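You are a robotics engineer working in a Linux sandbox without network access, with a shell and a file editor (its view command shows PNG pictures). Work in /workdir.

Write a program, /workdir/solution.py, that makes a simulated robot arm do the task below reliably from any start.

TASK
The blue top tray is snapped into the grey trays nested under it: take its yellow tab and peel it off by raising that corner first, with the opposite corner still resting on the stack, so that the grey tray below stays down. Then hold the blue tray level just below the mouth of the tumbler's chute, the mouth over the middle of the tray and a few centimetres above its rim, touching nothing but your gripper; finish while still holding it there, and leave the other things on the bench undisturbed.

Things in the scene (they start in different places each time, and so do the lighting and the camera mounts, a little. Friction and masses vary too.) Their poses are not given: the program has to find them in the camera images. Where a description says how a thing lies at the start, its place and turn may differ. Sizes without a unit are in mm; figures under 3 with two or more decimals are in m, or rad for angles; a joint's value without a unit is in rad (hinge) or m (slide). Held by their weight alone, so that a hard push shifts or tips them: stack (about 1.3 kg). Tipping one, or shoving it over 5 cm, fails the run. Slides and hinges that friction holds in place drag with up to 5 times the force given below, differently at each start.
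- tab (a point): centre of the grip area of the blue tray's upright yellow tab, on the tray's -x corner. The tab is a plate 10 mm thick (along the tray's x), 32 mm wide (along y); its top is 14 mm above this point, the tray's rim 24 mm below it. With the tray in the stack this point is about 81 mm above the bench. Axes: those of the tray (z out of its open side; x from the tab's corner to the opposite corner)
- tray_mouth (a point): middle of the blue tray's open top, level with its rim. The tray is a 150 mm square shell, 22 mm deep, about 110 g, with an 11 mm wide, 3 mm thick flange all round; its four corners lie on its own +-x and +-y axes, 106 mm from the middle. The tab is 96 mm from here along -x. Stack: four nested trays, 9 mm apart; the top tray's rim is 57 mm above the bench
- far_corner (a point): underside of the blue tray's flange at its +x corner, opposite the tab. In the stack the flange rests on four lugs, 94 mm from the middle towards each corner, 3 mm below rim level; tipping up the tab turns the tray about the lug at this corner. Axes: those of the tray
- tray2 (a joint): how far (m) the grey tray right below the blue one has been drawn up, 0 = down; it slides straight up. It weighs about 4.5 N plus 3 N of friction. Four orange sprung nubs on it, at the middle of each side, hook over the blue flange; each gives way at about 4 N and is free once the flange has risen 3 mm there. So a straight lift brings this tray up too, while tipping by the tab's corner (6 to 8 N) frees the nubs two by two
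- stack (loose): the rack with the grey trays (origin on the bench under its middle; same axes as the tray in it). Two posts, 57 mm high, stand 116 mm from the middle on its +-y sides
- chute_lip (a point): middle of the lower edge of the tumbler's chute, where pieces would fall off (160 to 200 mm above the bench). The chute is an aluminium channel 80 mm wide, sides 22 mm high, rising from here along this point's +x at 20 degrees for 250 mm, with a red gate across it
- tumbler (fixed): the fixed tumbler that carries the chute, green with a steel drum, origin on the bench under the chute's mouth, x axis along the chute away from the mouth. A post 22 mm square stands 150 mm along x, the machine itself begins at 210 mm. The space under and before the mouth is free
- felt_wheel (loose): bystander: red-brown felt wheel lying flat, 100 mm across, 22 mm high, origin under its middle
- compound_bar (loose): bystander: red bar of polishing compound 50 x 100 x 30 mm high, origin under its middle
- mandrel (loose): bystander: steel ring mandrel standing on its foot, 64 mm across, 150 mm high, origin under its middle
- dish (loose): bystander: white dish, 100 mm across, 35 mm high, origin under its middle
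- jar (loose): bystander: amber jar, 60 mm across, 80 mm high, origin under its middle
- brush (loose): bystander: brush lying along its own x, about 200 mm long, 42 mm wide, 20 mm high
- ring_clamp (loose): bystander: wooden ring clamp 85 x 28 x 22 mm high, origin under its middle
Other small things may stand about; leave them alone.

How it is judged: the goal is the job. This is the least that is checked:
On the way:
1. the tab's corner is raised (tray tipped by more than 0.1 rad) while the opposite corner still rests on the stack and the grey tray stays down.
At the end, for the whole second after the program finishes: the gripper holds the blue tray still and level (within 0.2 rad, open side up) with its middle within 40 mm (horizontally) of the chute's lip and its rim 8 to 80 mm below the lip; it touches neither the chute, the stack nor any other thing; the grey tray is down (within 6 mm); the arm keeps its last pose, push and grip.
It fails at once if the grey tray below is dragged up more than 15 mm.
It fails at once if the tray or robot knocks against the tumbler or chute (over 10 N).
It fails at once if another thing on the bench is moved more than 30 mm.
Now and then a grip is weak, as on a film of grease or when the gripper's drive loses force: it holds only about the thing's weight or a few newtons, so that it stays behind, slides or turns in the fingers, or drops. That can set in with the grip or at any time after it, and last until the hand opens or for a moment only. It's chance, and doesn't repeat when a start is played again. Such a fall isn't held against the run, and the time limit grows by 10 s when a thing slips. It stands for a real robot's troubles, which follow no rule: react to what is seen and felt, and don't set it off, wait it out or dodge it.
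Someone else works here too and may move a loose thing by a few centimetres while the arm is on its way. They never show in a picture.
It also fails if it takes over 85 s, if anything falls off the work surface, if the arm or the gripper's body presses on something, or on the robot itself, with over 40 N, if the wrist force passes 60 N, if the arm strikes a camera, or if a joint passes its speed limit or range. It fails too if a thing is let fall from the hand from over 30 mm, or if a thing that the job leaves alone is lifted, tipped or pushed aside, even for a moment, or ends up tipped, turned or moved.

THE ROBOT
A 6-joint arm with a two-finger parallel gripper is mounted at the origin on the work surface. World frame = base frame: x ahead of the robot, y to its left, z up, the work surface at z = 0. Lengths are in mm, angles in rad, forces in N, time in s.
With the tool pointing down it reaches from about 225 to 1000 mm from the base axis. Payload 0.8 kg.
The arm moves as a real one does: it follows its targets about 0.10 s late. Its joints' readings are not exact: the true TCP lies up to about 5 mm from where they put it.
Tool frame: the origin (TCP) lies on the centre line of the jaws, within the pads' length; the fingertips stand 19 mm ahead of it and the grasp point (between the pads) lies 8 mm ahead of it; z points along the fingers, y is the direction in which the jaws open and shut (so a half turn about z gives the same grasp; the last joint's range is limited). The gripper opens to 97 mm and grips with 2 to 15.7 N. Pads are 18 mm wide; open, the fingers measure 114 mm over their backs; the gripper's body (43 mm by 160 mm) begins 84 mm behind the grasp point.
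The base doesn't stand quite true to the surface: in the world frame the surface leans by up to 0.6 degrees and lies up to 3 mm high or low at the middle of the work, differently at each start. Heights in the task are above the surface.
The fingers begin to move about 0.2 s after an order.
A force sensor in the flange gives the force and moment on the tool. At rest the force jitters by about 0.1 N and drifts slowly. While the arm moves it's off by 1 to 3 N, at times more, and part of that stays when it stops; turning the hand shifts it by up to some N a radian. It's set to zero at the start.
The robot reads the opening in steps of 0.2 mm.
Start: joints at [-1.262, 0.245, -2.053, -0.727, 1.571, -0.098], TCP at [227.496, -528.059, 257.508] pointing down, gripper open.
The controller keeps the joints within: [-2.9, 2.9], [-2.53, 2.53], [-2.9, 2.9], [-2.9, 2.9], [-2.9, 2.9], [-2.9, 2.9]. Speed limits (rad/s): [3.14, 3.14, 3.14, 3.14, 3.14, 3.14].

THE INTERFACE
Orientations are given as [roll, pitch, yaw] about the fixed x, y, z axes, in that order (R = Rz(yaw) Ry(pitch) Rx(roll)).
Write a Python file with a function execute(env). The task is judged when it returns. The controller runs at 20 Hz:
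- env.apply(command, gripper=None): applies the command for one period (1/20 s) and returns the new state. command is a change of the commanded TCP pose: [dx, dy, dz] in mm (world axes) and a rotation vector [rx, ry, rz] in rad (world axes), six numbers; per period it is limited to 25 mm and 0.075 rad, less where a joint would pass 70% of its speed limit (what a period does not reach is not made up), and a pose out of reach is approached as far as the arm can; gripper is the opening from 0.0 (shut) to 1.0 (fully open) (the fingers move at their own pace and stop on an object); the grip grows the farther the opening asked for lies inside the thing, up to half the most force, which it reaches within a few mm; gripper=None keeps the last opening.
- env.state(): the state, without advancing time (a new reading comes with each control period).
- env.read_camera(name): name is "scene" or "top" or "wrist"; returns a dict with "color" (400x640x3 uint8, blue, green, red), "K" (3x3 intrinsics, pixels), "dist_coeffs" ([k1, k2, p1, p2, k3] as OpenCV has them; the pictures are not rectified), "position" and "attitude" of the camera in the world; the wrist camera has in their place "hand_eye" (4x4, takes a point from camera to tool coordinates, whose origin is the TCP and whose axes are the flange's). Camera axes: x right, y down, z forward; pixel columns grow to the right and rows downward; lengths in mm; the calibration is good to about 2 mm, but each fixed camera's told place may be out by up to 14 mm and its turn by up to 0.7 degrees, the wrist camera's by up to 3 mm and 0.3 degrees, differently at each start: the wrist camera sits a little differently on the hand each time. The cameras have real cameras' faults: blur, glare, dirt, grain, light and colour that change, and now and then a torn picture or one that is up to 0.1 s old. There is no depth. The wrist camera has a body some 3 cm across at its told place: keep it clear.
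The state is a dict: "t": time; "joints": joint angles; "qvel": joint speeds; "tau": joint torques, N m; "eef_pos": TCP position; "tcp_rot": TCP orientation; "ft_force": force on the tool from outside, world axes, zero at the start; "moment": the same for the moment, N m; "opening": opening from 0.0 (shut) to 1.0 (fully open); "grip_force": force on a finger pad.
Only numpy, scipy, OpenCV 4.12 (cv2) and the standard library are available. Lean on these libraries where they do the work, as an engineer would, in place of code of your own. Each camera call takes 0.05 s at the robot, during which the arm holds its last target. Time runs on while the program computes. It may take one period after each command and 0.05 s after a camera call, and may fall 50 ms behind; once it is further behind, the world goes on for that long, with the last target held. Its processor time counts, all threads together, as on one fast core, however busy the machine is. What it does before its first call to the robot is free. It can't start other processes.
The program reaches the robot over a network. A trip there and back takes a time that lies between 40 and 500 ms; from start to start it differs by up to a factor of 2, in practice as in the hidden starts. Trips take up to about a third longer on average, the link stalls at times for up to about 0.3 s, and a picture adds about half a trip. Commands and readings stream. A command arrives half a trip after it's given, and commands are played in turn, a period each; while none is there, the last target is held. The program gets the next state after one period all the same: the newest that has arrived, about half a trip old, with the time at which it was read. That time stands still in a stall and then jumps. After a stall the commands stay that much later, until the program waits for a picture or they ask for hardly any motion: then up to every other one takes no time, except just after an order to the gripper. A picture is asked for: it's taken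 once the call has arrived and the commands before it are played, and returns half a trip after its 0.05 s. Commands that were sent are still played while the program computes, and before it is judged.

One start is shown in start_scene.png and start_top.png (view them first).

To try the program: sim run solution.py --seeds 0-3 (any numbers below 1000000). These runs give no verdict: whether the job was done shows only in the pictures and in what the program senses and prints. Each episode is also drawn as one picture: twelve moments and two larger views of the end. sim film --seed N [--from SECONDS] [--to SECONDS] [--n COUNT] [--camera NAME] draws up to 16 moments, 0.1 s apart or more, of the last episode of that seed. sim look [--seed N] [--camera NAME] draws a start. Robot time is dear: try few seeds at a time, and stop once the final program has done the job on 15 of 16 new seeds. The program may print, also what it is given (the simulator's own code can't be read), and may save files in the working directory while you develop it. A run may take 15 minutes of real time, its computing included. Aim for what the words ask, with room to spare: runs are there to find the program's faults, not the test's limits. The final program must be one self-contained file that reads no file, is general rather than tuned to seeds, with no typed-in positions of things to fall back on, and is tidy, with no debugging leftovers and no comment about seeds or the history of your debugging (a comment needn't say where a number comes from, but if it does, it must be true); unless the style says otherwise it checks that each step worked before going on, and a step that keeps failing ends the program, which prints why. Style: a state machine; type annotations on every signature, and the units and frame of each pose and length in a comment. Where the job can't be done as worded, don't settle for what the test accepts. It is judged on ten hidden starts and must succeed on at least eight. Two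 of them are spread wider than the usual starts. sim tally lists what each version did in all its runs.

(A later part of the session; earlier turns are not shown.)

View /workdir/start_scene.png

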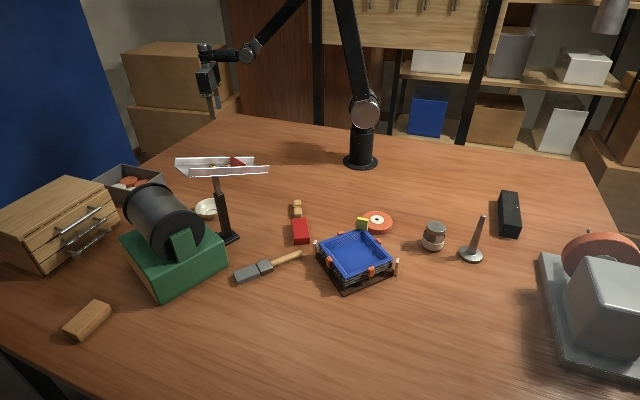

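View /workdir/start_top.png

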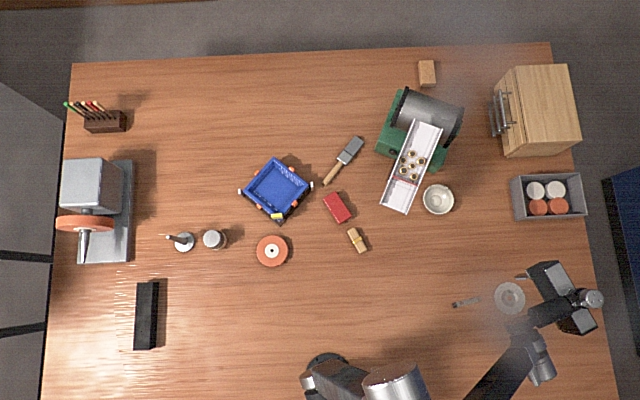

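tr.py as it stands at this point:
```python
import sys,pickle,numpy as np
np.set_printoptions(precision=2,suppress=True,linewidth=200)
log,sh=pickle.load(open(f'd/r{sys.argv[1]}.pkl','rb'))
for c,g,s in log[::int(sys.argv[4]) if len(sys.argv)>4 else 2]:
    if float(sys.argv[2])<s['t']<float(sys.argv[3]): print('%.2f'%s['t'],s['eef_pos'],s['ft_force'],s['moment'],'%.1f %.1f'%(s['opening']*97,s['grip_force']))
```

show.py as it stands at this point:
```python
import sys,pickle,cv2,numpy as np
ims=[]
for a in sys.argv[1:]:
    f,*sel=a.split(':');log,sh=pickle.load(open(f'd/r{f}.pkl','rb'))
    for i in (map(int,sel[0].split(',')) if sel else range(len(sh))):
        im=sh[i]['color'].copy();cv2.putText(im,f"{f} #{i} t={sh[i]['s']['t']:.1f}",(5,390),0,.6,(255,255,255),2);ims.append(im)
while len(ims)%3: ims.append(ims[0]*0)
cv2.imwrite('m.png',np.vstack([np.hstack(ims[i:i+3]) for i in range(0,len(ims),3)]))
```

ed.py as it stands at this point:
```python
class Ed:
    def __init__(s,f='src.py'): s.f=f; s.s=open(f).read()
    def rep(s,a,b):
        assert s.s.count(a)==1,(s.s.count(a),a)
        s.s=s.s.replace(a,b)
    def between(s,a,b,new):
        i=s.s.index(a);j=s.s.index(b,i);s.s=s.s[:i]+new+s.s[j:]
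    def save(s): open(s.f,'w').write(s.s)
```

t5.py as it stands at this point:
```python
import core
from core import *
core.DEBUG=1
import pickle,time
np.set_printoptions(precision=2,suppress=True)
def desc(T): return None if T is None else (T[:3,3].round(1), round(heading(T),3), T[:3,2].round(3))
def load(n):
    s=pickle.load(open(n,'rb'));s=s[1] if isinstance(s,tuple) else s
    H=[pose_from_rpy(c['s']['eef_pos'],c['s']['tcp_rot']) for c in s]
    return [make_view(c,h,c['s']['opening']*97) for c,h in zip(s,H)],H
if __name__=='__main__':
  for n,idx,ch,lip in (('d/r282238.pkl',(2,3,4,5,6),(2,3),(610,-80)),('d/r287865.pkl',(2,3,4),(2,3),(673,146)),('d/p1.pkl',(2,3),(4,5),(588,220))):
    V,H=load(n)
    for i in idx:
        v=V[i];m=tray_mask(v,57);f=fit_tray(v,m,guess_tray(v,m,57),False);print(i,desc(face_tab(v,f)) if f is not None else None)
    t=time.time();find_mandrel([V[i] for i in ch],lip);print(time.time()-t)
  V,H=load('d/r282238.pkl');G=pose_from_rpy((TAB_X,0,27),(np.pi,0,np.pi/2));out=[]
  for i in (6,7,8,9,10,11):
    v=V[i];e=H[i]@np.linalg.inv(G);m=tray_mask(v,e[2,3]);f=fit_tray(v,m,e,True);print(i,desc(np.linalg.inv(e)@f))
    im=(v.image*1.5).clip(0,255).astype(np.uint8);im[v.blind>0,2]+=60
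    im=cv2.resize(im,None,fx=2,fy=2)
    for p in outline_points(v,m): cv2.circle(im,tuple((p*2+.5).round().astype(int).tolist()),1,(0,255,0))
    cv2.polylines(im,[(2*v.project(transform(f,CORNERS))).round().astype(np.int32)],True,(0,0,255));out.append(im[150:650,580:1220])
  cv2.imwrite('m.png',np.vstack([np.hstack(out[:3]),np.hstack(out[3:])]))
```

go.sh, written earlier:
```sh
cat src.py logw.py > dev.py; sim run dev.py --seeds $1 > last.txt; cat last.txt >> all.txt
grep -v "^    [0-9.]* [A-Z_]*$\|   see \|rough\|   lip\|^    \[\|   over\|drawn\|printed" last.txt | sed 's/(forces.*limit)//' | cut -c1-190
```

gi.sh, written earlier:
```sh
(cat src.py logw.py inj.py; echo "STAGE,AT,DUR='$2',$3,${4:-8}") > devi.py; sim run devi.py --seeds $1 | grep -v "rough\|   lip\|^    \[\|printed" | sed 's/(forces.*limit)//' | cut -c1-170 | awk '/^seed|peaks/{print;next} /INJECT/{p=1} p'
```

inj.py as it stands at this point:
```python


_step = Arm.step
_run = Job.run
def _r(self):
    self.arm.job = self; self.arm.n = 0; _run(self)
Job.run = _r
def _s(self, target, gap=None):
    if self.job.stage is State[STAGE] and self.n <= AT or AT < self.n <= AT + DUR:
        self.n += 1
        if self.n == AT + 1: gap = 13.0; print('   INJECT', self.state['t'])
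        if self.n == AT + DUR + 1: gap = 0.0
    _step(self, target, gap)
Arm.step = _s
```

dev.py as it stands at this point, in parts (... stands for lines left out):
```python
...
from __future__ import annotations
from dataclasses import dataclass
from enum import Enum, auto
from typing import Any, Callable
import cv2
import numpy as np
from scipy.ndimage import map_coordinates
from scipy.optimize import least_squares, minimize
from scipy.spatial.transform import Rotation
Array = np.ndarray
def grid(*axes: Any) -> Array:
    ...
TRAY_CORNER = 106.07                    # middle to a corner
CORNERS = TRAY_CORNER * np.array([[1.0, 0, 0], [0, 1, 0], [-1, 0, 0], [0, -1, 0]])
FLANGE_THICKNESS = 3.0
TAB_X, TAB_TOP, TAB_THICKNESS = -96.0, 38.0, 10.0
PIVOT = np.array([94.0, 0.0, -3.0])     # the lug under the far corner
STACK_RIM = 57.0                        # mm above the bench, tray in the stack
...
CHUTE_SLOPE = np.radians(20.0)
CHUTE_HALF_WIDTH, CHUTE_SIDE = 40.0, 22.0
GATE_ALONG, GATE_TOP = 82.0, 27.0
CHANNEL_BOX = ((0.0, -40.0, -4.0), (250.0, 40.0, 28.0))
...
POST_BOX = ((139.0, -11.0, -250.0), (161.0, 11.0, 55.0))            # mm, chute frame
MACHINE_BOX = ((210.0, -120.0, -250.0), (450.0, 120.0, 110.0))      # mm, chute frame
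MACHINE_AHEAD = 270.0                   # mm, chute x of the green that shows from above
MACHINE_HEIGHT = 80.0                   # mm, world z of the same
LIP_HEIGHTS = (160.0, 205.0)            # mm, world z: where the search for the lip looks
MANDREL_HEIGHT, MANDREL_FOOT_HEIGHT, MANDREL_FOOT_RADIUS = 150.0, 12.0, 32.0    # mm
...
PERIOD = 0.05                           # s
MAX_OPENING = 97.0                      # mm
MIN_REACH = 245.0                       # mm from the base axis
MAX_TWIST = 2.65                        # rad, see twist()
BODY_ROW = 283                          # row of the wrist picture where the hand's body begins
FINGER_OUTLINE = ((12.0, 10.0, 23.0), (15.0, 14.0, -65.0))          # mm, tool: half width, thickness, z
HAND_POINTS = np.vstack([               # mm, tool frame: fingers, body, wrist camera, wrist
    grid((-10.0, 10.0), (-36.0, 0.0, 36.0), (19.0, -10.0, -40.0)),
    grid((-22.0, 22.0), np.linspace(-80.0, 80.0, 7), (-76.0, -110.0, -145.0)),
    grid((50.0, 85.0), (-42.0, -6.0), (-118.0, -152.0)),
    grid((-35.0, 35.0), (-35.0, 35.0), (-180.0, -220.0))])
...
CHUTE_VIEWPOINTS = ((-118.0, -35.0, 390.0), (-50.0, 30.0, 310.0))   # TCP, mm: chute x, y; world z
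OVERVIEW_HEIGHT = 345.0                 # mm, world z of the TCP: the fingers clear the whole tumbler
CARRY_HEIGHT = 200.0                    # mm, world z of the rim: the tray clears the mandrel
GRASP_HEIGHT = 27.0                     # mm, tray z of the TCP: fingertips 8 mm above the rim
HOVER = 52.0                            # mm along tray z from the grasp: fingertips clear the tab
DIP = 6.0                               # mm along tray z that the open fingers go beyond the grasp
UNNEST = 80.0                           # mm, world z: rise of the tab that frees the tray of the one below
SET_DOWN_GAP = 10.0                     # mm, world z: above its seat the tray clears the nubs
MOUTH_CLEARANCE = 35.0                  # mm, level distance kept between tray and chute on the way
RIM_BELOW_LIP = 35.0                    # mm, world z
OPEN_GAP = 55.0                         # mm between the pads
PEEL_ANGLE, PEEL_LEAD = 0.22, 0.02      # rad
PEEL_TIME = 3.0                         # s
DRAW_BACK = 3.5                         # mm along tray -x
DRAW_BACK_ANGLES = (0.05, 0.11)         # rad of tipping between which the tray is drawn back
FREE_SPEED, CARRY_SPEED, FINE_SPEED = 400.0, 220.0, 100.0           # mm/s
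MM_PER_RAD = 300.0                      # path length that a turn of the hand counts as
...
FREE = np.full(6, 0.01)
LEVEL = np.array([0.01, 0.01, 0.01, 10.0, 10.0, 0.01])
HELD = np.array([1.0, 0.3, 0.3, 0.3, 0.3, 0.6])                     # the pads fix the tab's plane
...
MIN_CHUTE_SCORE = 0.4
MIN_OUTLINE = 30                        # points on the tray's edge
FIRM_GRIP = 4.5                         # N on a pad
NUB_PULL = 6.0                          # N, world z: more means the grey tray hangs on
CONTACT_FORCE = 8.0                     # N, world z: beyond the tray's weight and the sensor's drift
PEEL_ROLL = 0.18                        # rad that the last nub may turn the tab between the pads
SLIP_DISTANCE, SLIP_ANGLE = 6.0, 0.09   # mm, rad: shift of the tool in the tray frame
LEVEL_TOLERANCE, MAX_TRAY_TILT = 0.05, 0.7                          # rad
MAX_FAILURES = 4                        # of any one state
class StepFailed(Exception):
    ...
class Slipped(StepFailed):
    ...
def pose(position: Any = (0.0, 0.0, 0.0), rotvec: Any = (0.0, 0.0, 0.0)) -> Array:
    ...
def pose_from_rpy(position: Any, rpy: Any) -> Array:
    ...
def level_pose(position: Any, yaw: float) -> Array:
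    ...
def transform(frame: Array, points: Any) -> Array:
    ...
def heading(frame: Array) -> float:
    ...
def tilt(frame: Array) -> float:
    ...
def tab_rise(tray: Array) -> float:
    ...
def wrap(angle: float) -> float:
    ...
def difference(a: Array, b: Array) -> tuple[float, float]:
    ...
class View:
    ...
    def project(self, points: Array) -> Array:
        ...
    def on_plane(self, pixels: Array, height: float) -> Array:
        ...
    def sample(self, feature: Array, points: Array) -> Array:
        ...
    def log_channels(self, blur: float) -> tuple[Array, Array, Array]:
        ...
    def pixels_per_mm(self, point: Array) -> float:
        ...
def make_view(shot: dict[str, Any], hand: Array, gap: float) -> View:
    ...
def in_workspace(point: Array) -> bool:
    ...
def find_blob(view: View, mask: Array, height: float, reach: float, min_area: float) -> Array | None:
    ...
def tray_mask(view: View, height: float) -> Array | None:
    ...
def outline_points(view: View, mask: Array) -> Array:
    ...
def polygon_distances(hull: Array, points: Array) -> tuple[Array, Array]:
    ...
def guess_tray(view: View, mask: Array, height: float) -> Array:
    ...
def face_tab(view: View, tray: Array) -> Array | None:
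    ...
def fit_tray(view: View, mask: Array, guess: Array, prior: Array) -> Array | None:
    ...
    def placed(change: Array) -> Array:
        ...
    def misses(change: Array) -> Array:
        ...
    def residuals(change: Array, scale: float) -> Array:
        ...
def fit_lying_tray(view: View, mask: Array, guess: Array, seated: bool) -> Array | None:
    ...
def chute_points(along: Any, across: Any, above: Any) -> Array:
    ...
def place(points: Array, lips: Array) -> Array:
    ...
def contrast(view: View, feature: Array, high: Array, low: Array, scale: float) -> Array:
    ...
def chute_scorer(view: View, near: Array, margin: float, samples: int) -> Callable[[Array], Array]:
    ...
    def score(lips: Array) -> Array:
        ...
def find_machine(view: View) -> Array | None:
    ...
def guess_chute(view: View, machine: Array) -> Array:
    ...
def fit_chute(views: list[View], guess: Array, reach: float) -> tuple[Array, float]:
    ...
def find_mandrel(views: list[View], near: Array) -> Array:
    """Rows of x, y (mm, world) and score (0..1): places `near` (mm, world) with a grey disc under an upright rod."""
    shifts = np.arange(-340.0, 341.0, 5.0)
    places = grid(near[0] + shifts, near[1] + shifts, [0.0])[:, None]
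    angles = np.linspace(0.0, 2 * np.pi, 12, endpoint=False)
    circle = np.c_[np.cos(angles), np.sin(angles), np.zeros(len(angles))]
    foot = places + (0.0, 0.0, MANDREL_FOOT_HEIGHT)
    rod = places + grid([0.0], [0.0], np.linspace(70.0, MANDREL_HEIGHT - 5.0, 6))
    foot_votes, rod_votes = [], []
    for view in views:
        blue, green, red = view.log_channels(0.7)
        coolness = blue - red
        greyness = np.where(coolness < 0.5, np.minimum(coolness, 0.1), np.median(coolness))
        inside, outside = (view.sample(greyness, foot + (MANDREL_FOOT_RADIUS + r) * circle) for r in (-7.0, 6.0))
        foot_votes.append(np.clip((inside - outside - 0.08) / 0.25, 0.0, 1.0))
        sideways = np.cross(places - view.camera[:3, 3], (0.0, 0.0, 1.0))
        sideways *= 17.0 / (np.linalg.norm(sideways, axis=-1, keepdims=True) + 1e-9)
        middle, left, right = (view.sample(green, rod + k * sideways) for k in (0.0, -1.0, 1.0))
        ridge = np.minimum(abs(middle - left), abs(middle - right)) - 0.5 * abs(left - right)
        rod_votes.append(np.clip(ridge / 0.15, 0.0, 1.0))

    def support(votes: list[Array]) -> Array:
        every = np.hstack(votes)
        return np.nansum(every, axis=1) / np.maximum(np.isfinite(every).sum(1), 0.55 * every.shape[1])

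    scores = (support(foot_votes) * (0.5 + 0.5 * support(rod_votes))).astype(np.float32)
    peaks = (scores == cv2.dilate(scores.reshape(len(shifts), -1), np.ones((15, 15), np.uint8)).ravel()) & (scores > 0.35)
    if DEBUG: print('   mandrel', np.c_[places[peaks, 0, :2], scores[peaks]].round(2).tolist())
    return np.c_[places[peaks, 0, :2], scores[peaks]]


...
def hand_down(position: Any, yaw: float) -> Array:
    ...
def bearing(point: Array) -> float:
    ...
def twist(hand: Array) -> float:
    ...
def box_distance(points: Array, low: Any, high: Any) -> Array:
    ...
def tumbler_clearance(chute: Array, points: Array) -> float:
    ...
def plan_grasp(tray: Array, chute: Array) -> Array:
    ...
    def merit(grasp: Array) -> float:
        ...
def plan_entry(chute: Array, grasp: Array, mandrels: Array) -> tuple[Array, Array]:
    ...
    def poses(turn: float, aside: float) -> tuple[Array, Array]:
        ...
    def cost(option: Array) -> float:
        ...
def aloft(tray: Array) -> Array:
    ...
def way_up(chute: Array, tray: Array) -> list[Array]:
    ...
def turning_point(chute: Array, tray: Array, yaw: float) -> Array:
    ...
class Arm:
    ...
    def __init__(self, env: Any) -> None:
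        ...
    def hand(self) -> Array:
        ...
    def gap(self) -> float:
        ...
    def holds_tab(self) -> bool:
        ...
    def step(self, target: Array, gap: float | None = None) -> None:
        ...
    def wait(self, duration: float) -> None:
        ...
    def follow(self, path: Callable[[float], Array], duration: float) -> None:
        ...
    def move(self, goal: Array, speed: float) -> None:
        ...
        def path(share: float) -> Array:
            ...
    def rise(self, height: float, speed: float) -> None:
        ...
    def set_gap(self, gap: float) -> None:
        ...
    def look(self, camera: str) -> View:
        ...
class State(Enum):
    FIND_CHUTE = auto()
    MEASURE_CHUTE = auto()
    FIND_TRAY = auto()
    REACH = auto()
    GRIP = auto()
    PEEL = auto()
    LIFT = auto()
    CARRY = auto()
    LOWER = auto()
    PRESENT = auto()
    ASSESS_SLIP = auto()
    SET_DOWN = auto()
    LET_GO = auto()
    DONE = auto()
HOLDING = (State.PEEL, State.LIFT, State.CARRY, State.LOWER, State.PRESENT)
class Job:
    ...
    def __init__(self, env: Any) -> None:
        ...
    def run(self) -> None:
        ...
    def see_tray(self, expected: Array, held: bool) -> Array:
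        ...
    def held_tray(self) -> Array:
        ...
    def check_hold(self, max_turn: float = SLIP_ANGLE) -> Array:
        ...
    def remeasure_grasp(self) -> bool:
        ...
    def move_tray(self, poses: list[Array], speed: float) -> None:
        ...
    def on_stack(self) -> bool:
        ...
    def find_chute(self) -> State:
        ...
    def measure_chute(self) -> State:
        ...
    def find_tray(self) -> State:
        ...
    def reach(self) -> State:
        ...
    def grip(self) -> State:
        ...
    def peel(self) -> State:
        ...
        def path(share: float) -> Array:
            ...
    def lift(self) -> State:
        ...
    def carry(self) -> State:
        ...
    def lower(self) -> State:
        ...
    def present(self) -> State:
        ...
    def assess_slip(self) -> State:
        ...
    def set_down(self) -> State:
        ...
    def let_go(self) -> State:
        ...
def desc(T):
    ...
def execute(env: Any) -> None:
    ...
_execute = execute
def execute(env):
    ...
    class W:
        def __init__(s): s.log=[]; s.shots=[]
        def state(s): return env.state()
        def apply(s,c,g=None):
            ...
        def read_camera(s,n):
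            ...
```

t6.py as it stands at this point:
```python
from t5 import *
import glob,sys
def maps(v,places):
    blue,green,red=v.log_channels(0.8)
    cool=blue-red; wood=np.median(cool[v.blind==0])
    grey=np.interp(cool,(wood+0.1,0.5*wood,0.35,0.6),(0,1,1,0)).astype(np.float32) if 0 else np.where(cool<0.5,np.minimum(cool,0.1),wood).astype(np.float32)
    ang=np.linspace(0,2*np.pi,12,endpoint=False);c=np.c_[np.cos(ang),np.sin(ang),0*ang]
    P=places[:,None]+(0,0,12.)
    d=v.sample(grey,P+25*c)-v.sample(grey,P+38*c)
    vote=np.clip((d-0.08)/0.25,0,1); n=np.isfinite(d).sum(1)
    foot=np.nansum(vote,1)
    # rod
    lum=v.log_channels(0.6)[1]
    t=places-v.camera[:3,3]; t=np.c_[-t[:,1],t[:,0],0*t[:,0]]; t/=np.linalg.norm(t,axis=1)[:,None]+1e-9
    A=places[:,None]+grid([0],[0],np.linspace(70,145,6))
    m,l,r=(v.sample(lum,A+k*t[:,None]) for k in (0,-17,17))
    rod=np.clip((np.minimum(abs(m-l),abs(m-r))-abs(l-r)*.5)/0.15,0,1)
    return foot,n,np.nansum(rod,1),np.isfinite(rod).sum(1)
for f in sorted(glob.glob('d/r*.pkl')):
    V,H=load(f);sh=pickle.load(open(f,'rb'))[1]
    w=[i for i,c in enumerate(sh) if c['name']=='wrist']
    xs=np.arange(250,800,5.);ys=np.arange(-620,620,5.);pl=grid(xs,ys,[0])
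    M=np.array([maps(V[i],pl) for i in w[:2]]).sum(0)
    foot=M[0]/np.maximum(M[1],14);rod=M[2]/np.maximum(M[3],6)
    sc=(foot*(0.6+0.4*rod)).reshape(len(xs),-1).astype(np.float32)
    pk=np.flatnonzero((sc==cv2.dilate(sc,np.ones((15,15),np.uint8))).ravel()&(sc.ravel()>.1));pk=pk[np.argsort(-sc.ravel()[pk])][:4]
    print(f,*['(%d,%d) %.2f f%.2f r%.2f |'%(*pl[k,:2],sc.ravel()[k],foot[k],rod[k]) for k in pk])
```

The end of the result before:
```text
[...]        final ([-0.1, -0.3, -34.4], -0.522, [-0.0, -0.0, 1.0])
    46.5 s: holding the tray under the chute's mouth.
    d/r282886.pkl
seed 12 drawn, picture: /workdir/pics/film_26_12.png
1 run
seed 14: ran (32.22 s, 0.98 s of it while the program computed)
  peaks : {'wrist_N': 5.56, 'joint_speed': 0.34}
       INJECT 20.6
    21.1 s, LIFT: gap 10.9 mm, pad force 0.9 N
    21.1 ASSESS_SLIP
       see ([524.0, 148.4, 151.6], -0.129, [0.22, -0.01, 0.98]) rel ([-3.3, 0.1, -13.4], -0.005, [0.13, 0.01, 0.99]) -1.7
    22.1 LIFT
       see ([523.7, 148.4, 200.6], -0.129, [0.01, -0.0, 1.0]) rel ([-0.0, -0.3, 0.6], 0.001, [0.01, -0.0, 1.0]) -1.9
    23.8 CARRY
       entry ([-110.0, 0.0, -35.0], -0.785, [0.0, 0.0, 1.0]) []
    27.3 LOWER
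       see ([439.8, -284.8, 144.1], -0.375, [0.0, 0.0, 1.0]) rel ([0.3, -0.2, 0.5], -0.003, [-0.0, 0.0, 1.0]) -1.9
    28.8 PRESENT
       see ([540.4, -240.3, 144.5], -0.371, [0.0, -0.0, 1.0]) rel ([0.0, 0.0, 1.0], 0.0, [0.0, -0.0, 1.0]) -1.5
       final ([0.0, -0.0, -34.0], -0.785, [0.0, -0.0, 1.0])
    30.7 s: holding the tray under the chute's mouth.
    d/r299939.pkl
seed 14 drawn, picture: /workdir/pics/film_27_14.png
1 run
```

```bash
cd /workdir; sed -i 's/gap = 13.0;/gap = GAP;/; s/if self.n == AT + DUR + 1: gap = 0.0/if self.n == AT + DUR + 1 and DUR > 1: gap = 0.0/' inj.py; sed -i "s/STAGE,AT,DUR='\$2',\$3,\${4:-8}/STAGE,AT,DUR,GAP='\$2',\$3,\${4:-8},\${5:-13}/" gi.sh; sh gi.sh 10 PRESENT 12 1 9.3; sh gi.sh 15 CARRY 20 1 9.8
```

```text
seed 10: ran (32.39 s, 0.83 s of it while the program computed)
  peaks : {'wrist_N': 5.76, 'joint_speed': 0.36}
       INJECT 29.5833
       see ([597.2, 107.2, 149.0], 1.373, [-0.01, 0.01, 1.0]) rel ([-0.4, -0.2, 0.1], -0.001, [0.01, 0.01, 1.0]) -0.6
       final ([-0.1, -0.4, -34.9], 0.785, [-0.0, 0.01, 1.0])
    30.9 s: holding the tray under the chute's mouth.
    d/r321999.pkl
seed 10 drawn, picture: /workdir/pics/film_28_10.png
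1 run
seed 15: ran (32.39 s, 0.99 s of it while the program computed)
  peaks : {'wrist_N': 6.37, 'joint_speed': 0.41}
       INJECT 25.0167
    27.4 LOWER
       see ([412.8, 145.3, 172.8], -0.543, [-0.0, -0.0, 1.0]) rel ([0.5, -0.2, 0.4], 0.002, [-0.0, -0.0, 1.0]) 0.0
    28.7 PRESENT
       see ([569.5, 193.5, 172.5], -0.54, [-0.0, -0.01, 1.0]) rel ([0.2, -0.4, 0.1], 0.004, [0.0, -0.01, 1.0]) -0.4
       final ([0.1, -0.4, -34.9], -0.258, [-0.0, -0.01, 1.0])
    30.9 s: holding the tray under the chute's mouth.
    d/r285353.pkl
seed 15 drawn, picture: /workdir/pics/film_29_15.png
1 run
```

```bash
cd /workdir; python3 tr.py 321999 29.5 31 4; python3 tr.py 285353 25 31 14
```

```text
29.53 [495.25 -42.04 175.84] [ 0.6  -3.49 -1.32] [-0.03  0.04  0.09] 10.0 7.9
29.73 [517.96 -28.43 176.88] [ 0.18 -3.93 -1.59] [-0.01  0.03  0.11] 10.0 7.9
29.93 [542.93 -11.84 176.94] [ 0.46 -3.08 -1.09] [-0.02  0.01  0.09] 10.0 7.9
30.12 [564.16   2.31 176.94] [ 1.14 -3.1  -0.84] [-0.    0.02  0.1 ] 10.0 7.9
30.32 [577.36  11.09 176.93] [ 1.29 -2.94 -1.09] [-0.   -0.    0.08] 10.0 7.9
25.07 [ 435.8  -125.3   229.64] [-5.04 -4.33 -1.12] [ 0.12 -0.08  0.14] 10.0 7.8
25.77 [364.62   1.23 229.87] [-4.1  -4.86 -0.22] [ 0.17 -0.06  0.14] 10.0 7.8
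26.47 [312.6   94.22 230.21] [-4.52 -4.56 -0.58] [ 0.17 -0.05  0.15] 10.0 7.8
27.18 [313.31 138.99 229.  ] [-5.33 -3.82  0.7 ] [ 0.15 -0.06  0.14] 10.0 7.8
27.88 [333.14 194.68 228.34] [-5.41 -5.02 -0.18] [ 0.16 -0.05  0.16] 10.0 7.8
28.98 [330.78 193.66 201.4 ] [-5.22 -3.89 -1.01] [ 0.15 -0.04  0.15] 10.0 7.9
29.68 [404.87 217.57 201.59] [-4.77 -4.44 -0.8 ] [ 0.15 -0.04  0.14] 10.0 7.8
30.38 [487.81 242.5  201.78] [-5.11 -3.84  0.04] [ 0.17 -0.09  0.16] 10.0 7.8
```

```bash
cd /workdir; cat >> inj.py <<'E'
_h = Arm.holds_tab
def _ht(self):
    if self.gap() > 30 and self.n > AT: self.cured = True
    return _h(self) and not (GAP == 0 and self.n > AT and not getattr(self, 'cured', False))
Arm.holds_tab = _ht
E
sh gi.sh 10 PRESENT 12 1 0; sim film --seed 10 --from 29 --to 46 --n 12 --camera top
```

```text
seed 10: ran (62.83 s, 0.98 s of it while the program computed)
  peaks : {'wrist_N': 5.63, 'joint_speed': 0.36}
       INJECT 29.725
    29.8 s, PRESENT: gap 10.0 mm, pad force 7.9 N
    29.8 ASSESS_SLIP
       see ([564.0, 86.2, 147.9], 1.366, [0.0, 0.0, 1.0]) rel ([0.1, -0.5, 0.1], 0.003, [0.0, -0.0, 1.0]) -1.0
    30.8 SET_DOWN
    39.7 LET_GO
    41.6 REACH
       see ([557.7, -304.6, 66.1], -0.169, [-0.06, 0.01, 1.0]) rel ([0.7, -0.2, 5.6], 0.001, [-0.07, 0.0, 1.0]) 0.4
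       see ([558.5, -305.0, 67.4], -0.17, [-0.06, 0.02, 1.0]) rel ([1.0, -0.3, 1.2], -0.001, [-0.0, 0.0, 1.0]) -0.2
       see ([558.2, -304.7, 67.1], -0.17, [-0.06, 0.02, 1.0]) rel ([-0.4, 0.3, -0.2], 0.0, [0.0, -0.0, 1.0]) 0.2
    45.9 GRIP
    47.1 PEEL
       see ([557.3, -304.5, 91.4], -0.17, [0.24, -0.04, 0.97]) rel ([0.6, -0.0, -0.2], 0.001, [0.0, -0.0, 1.0]) -0.3
       peel tilt 0.240 corner -4.1 pull 0.5
    50.8 LIFT
       see ([557.4, -304.6, 201.3], -0.172, [0.0, 0.0, 1.0]) rel ([0.3, -0.6, 1.3], -0.002, [0.0, 0.0, 1.0]) -1.2
    53.3 CARRY
       entry ([-110.0, 0.0, -35.0], 0.785, [0.0, 0.0, 1.0]) [[44.0, 270.0]]
    57.9 LOWER
       see ([505.1, 47.8, 148.4], 1.364, [0.0, 0.0, 1.0]) rel ([-0.2, -0.3, 0.6], 0.001, [0.0, -0.0, 1.0]) -1.0
    59.5 PRESENT
       see ([597.2, 107.6, 147.9], 1.363, [-0.01, 0.01, 1.0]) rel ([-0.4, -0.2, 0.1], 0.0, [0.01, 0.01, 1.0]) -0.9
       final ([-0.2, -0.4, -34.9], 0.786, [-0.0, 0.02, 1.0])
    61.3 s: holding the tray under the chute's mouth.
    d/r321999.pkl
seed 10 drawn, picture: /workdir/pics/film_30_10.png
1 run
picture: /workdir/pics/part_0_10.png
```

View /workdir/pics/part_0_10.png

```bash
cd /workdir; sh go.sh 16-19,21,25,31
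```

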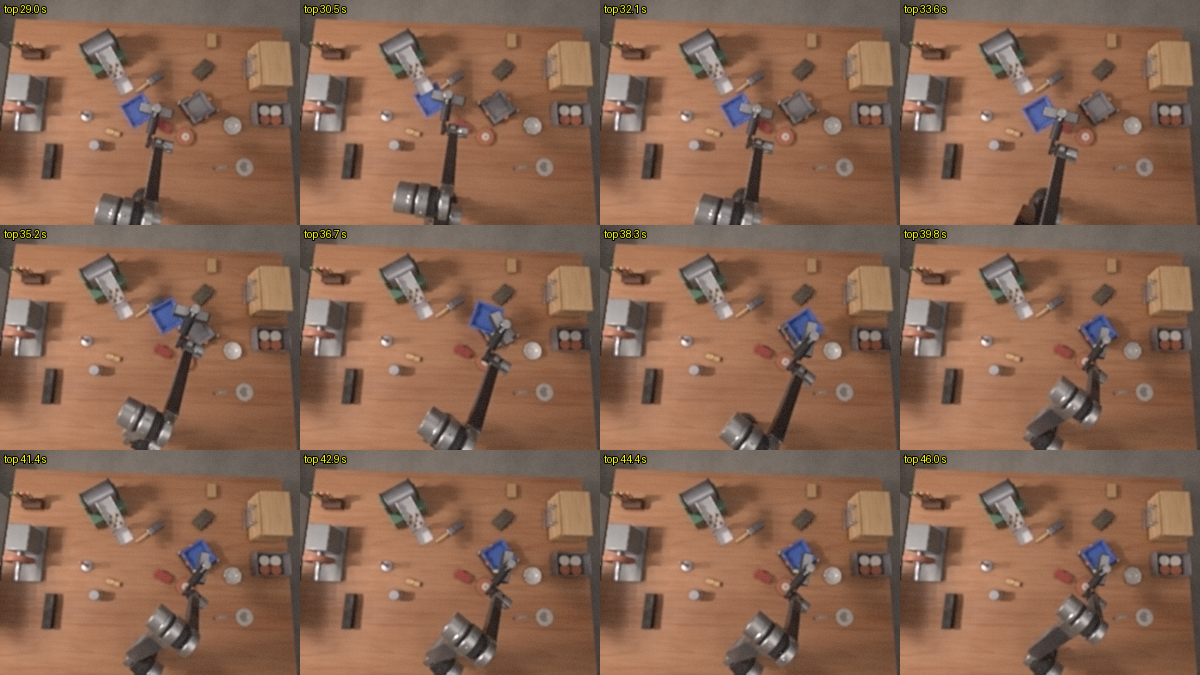

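```text
seed 16: ran (31.13 s, 1.07 s of it while the program computed)
  peaks : {'wrist_N': 5.44, 'joint_speed': 0.39}
       mandrel [[465.27, -524.41, 0.67], [575.27, -674.41, 0.36], [860.27, -644.41, 0.39]]
       peel tilt 0.205 corner 1.4 pull 0.6
       entry ([-110.0, 60.0, -35.0], -0.785, [0.0, 0.0, 1.0]) [[-183.0, -96.0]]
       final ([-0.0, -0.1, -34.3], -0.785, [-0.0, -0.0, 1.0])
    29.6 s: holding the tray under the chute's mouth.
    d/r282842.pkl
seed 17: ran (32.17 s, 1.04 s of it while the program computed)
  peaks : {'wrist_N': 5.76, 'joint_speed': 0.38}
       mandrel [[472.73, 110.21, 0.4], [647.73, 100.21, 0.36], [817.73, 155.21, 0.4], [877.73, 190.21, 0.36]]
       peel tilt 0.207 corner 1.9 pull 0.6
       entry ([-110.0, 0.0, -35.0], 0.785, [0.0, 0.0, 1.0]) []
       final ([0.1, -0.5, -36.3], 0.784, [-0.01, 0.02, 1.0])
    30.7 s: holding the tray under the chute's mouth.
    d/r306448.pkl
seed 18: ran (30.77 s, 0.96 s of it while the program computed)
  peaks : {'wrist_N': 5.01, 'joint_speed': 0.27}
       mandrel [[438.29, -255.43, 0.39], [633.29, 59.57, 0.35], [673.29, 74.57, 0.37]]
       peel tilt 0.199 corner 2.3 pull 0.4
       entry ([-110.0, 0.0, -35.0], -0.785, [0.0, 0.0, 1.0]) []
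       final ([-0.0, -0.3, -34.9], -0.784, [-0.01, -0.01, 1.0])
    29.2 s: holding the tray under the chute's mouth.
    d/r288122.pkl
seed 19: ran (31.43 s, 0.95 s of it while the program computed)
  peaks : {'wrist_N': 5.77, 'joint_speed': 0.35}
       mandrel []
       peel tilt 0.200 corner 1.7 pull -0.1
       entry ([-110.0, -0.0, -35.0], -0.785, [0.0, 0.0, 1.0]) []
       final ([0.1, 0.0, -34.2], -0.778, [0.0, -0.01, 1.0])
    29.8 s: holding the tray under the chute's mouth.
    d/r306178.pkl
seed 21: ran (32.22 s, 0.99 s of it while the program computed)
  peaks : {'wrist_N': 6.08, 'joint_speed': 0.41}
       mandrel [[375.42, -161.08, 0.38], [465.42, 313.92, 0.55], [475.42, 78.92, 0.58], [580.42, -111.08, 0.38], [735.42, -91.08, 0.4], [775.42, -126.08, 0.37], [775.42, 228.92, 0.37], [780.
       peel tilt 0.207 corner 1.4 pull -0.0
       entry ([-126.9, 30.0, -35.0], 0.524, [0.0, 0.0, 1.0]) [[-120.0, -76.0]]
       final ([0.2, -0.1, -35.3], 0.525, [0.0, -0.01, 1.0])
    30.7 s: holding the tray under the chute's mouth.
    d/r318784.pkl
seed 25: ran (32.42 s, 0.96 s of it while the program computed)
  peaks : {'wrist_N': 5.79, 'joint_speed': 0.33}
       mandrel [[431.59, 93.02, 0.57], [461.59, 293.02, 0.45], [616.59, 373.02, 0.95], [706.59, 178.02, 0.37]]
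       peel tilt 0.213 corner 2.1 pull -0.1
       entry ([-126.9, 30.0, -35.0], 0.524, [0.0, 0.0, 1.0]) [[-113.0, -91.0], [107.0, 162.0]]
       final ([0.1, -0.5, -34.5], 0.522, [-0.0, 0.01, 1.0])
    30.9 s: holding the tray under the chute's mouth.
    d/r290801.pkl
seed 31: ran (29.97 s, 0.94 s of it while the program computed)
  peaks : {'wrist_N': 8.32, 'joint_speed': 0.41}
       mandrel [[498.39, -249.61, 0.4], [538.39, 65.39, 0.43], [558.39, -349.61, 0.57], [598.39, -9.61, 0.38], [728.39, 0.39, 0.38], [823.39, -144.61, 0.38]]
       peel tilt 0.189 corner 1.7 pull -1.1
       entry ([-137.5, 90.0, -35.0], 0.262, [0.0, 0.0, 1.0]) [[-16.0, -110.0]]
       weak fit 117 93 [51 42]
       final ([0.5, -0.1, -36.3], 0.267, [0.0, -0.02, 1.0])
    28.4 s: holding the tray under the chute's mouth.
    d/r278396.pkl
7 run
```

```bash
cd /workdir; python3 show.py 278396:1,2,9,10 318784:1,2 290801:1,2 282842:1,2,9,10; python3 tr.py 278396 14 29 6
```

View /workdir/m.png

```text
14.61 [511.34 104.36  87.54] [-5.66 -4.17  0.17] [-0.04  0.05 -0.07] 55.1 0.0
14.91 [510.83 104.31  87.37] [-5.87 -4.81 -0.62] [-0.03  0.05 -0.07] 55.1 0.0
15.19 [510.25 104.26  93.85] [-5.79 -4.28 -0.56] [-0.03  0.05 -0.07] 55.1 0.0
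15.51 [510.22 104.26  94.49] [-5.55 -4.35 -0.26] [-0.04  0.05 -0.08] 31.7 0.0
15.82 [509.41 104.08  94.44] [-7.02 -4.8   0.75] [-0.03  0.23 -0.08] 10.2 7.7
16.12 [509.4  104.09  94.42] [-5.69 -4.49  1.39] [ 0.   -0.02 -0.08] 10.2 7.8
16.39 [508.39 103.99  95.12] [-4.45 -4.33 -4.25] [ 0.03 -0.38 -0.07] 10.4 7.9
16.71 [509.73 103.93  99.49] [-7.21 -4.56 -2.38] [-0.02  0.32 -0.08] 10.4 7.8
17.00 [511.76 103.69 105.34] [-9.43 -3.39 -1.07] [-0.11  0.44 -0.07] 10.4 7.8
17.28 [512.01 103.78 111.12] [-8.09 -4.49  0.19] [-0.08  0.32 -0.04] 10.4 7.9
17.61 [512.43 103.74 117.81] [-7.59 -4.39  1.05] [-0.01  0.21  0.01] 10.4 8.0
17.91 [514.54 103.65 123.78] [-5.69 -4.61  0.1 ] [ 0.03 -0.13 -0.  ] 10.4 8.0
18.22 [516.08 103.67 128.98] [-4.89 -3.29  0.63] [ 0.03 -0.32 -0.02] 10.6 8.1
18.50 [517.17 103.67 132.65] [-4.48 -3.73  0.15] [ 0.03 -0.37 -0.03] 10.6 8.1
18.82 [518.06 103.69 135.17] [-4.62 -3.89  0.87] [ 0.01 -0.39 -0.03] 10.6 8.2
19.53 [518.15 103.69 135.61] [-4.52 -4.17  0.91] [-0.   -0.4  -0.03] 10.6 8.2
19.85 [517.74 103.65 135.92] [-3.88 -4.02  0.25] [-0.01 -0.41 -0.02] 10.6 8.2
20.15 [517.21 103.6  147.44] [-4.16 -5.42 -1.22] [-0.03 -0.04 -0.04] 10.0 7.8
20.45 [518.01 103.68 166.19] [-3.94 -3.57  0.07] [-0.03 -0.06 -0.05] 10.0 7.8
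20.75 [518.26 103.69 178.48] [-4.73 -4.68 -0.15] [-0.04 -0.05 -0.05] 10.0 7.8
21.05 [520.66 103.89 190.07] [-3.93 -4.51 -1.43] [-0.04 -0.06 -0.06] 10.0 7.8
21.35 [513.46 103.3  216.61] [-4.43 -4.19 -2.28] [-0.04  0.05 -0.07] 10.0 7.8
21.65 [510.64 103.07 231.76] [-5.53 -4.27 -0.74] [-0.04  0.09 -0.06] 10.0 7.8
22.35 [510.58 103.06 232.36] [-5.57 -4.1  -1.56] [-0.03  0.08 -0.07] 10.0 7.8
22.66 [499.79  92.43 231.65] [-5.63 -3.76 -1.92] [-0.02  0.06 -0.05] 10.0 7.8
22.96 [470.8   59.67 232.32] [-5.26 -4.57 -0.83] [-0.04  0.07 -0.08] 10.0 7.8
23.26 [429.05  13.58 232.61] [-4.66 -3.78 -0.83] [-0.06  0.09 -0.07] 10.0 7.8
23.56 [386.22 -33.76 232.97] [-4.68 -5.21 -1.45] [-0.07  0.1  -0.07] 10.0 7.8
23.86 [353.33 -71.36 233.86] [-5.14 -5.31 -1.19] [-0.09  0.11 -0.08] 10.0 7.8
24.15 [339.13 -87.08 233.73] [-4.89 -4.76 -0.68] [-0.09  0.13 -0.09] 10.0 7.8
24.46 [ 335.94 -104.2   232.38] [-6.2  -3.2  -0.24] [-0.07  0.12 -0.09] 10.0 7.8
24.76 [ 337.68 -143.49  232.32] [-4.46 -4.84 -0.5 ] [-0.08  0.11 -0.09] 10.0 7.8
25.06 [ 339.4  -174.56  232.97] [-5.64 -6.21 -1.31] [-0.12  0.11 -0.1 ] 10.0 7.8
25.37 [ 343.45 -180.63  227.96] [-5.53 -5.06 -1.26] [-0.1   0.08 -0.09] 10.0 7.8
25.66 [ 342.49 -179.92  200.34] [-4.07 -4.73 -0.43] [-0.1   0.11 -0.09] 10.0 7.8
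26.38 [ 339.88 -178.1   188.47] [-4.95 -5.48 -0.52] [-0.09  0.11 -0.09] 10.0 7.8
26.68 [ 339.83 -178.05  188.3 ] [-5.5  -4.99 -0.35] [-0.1   0.09 -0.09] 10.0 7.8
26.98 [ 363.88 -195.25  188.51] [-4.04 -4.99 -1.41] [-0.07  0.11 -0.07] 10.0 7.8
27.25 [ 402.24 -220.49  188.27] [-6.98 -5.59 -1.65] [-0.09  0.11 -0.1 ] 10.0 7.8
27.58 [ 449.55 -251.29  188.02] [-5.83 -5.7  -1.01] [-0.1  0.1 -0.1] 10.0 7.8
27.87 [ 474.88 -266.6   188.17] [-4.75 -6.02 -0.64] [-0.1   0.08 -0.1 ] 10.0 7.8
```

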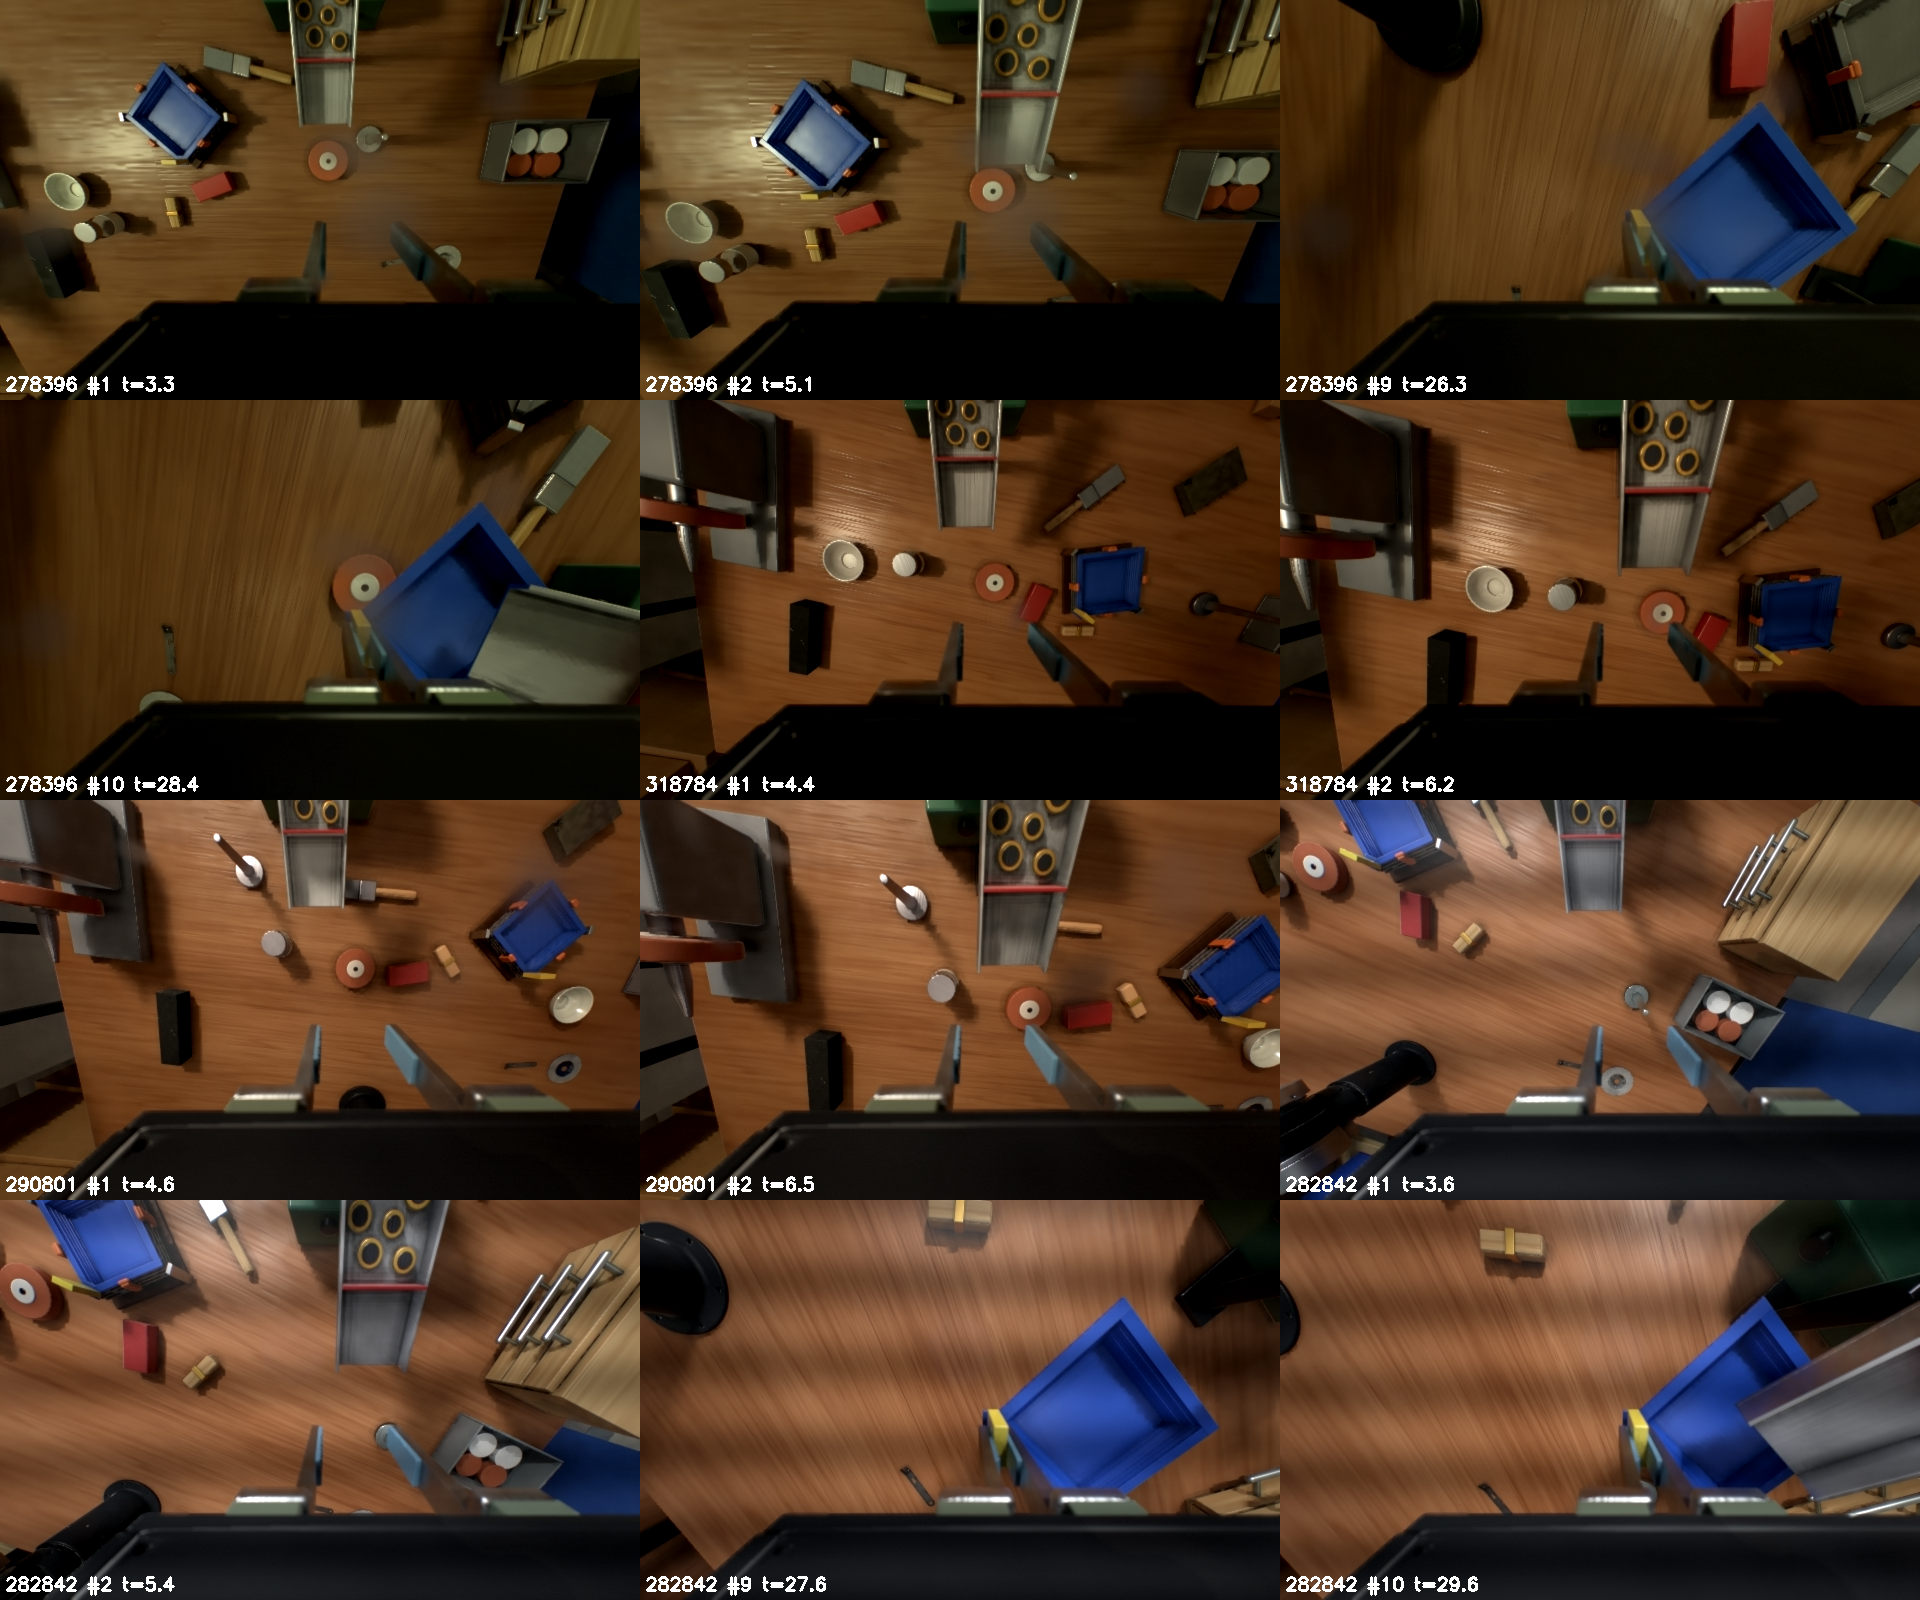

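```bash
cd /workdir; python3 - <<'E'
from ed import *
e=Ed()
e.rep("""        greyness = np.where(coolness < 0.5, np.minimum(coolness, 0.1), np.median(coolness))
""","""        wood = np.median(coolness[view.blind == 0])
        greyness = np.where(coolness < 0.5, np.clip(coolness, wood - 0.1, 0.1), wood)
""")
e.rep("np.linspace(70.0, MANDREL_HEIGHT - 5.0, 6)","np.linspace(95.0, MANDREL_HEIGHT, 6)")
e.save()
E
cat > t9.py <<'E'
from t5 import *
import glob
core.DEBUG=0
rng=np.random.default_rng(0);res=[]
for f in sorted(glob.glob('d/r*.pkl')):
    V,H=load(f);sh=pickle.load(open(f,'rb'))[1]
    w=[i for i,c in enumerate(sh) if c['name']=='wrist' and 300<H[i][2,3]<400][:2]
    lip=transform(H[w[1]],(50,30,0))
    m=find_mandrel([V[i] for i in w],lip);m=m[np.argsort(-m[:,2])][:3]
    print(f,*['(%d,%d) %.2f'%tuple(r) for r in m])
    for v,h,c in zip(V,H,sh):
        if c['name']=='wrist' and 120<h[2,3]<160 and c['s']['opening']>.4:
            k=tray_mask(v,60);t=fit_lying_tray(v,k,guess_tray(v,k,60),True)
            for _ in range(4):
                a=rng.uniform(0,6.3);g=t@level_pose((50*np.cos(a),50*np.sin(a),0),rng.uniform(-.3,.3));u=fit_lying_tray(v,k,g,True)
                res.append(-1 if u is None else round(difference(u,t)[0]))
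            break
print(res)
E
python3 t9.py
```

```text
d/r260570.pkl (469,-370) 0.94 (744,-20) 0.35
d/r273445.pkl (472,493) 0.63 (457,298) 0.50
d/r278396.pkl (553,-351) 0.58 (543,63) 0.40 (738,8) 0.37
d/r281876.pkl (453,342) 0.89 (718,42) 0.46 (663,-97) 0.38
d/r282238.pkl (637,-30) 0.44 (582,-45) 0.44 (397,-245) 0.43
d/r282842.pkl (464,-526) 0.73 (859,-641) 0.36
d/r282886.pkl (504,-521) 0.64 (639,53) 0.43
d/r285353.pkl (493,238) 0.50
d/r286025.pkl (712,-15) 0.48
d/r287865.pkl (498,350) 0.88 (668,0) 0.41
d/r288122.pkl (637,63) 0.37 (852,-126) 0.37
d/r289479.pkl (472,-535) 0.76
d/r290801.pkl (620,372) 0.98 (460,292) 0.47 (435,102) 0.37
d/r299890.pkl (531,-467) 0.91 (861,-152) 0.38
d/r299939.pkl (734,-201) 0.42
d/r300769.pkl (702,-101) 0.52 (402,-406) 0.49
d/r306178.pkl (780,-45) 0.39
d/r306448.pkl (819,164) 0.38 (649,99) 0.36
d/r312056.pkl (396,451) 0.88 (401,261) 0.39
d/r317492.pkl (557,-419) 1.00 (842,-219) 0.41 (662,60) 0.38
d/r318496.pkl (439,442) 0.89 (394,367) 0.50
d/r318784.pkl (465,313) 0.55 (475,78) 0.49 (765,233) 0.38
d/r321999.pkl (486,361) 0.92 (266,316) 0.46 (726,-23) 0.42
[0, 0, 0, 0, 0, 0, 0, 0, 0, 0, 0, 0, 0, 0, 0, 0, 0, 0, 0, 0, 0, 0, 0, 0, 0, 0, 0, 0, 0, 0, 0, 0, 0, 0, 0, 0, 0, 0, 0, 0, 0, 0, 0, 0, 0, 0, 0, 0, 0, 0, 0, 0, 0, 0, 0, 0, 0, 0, 0, 0, 0, 0, 0, 0, 0, 0, 0, 0, 0, 0, 0, 0, 0, 0, 0, 0, 0, 0, 0, 0, 0, 0, 0, 0, 0, 0, 0, 0, 0, 0, 0, 0]
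```

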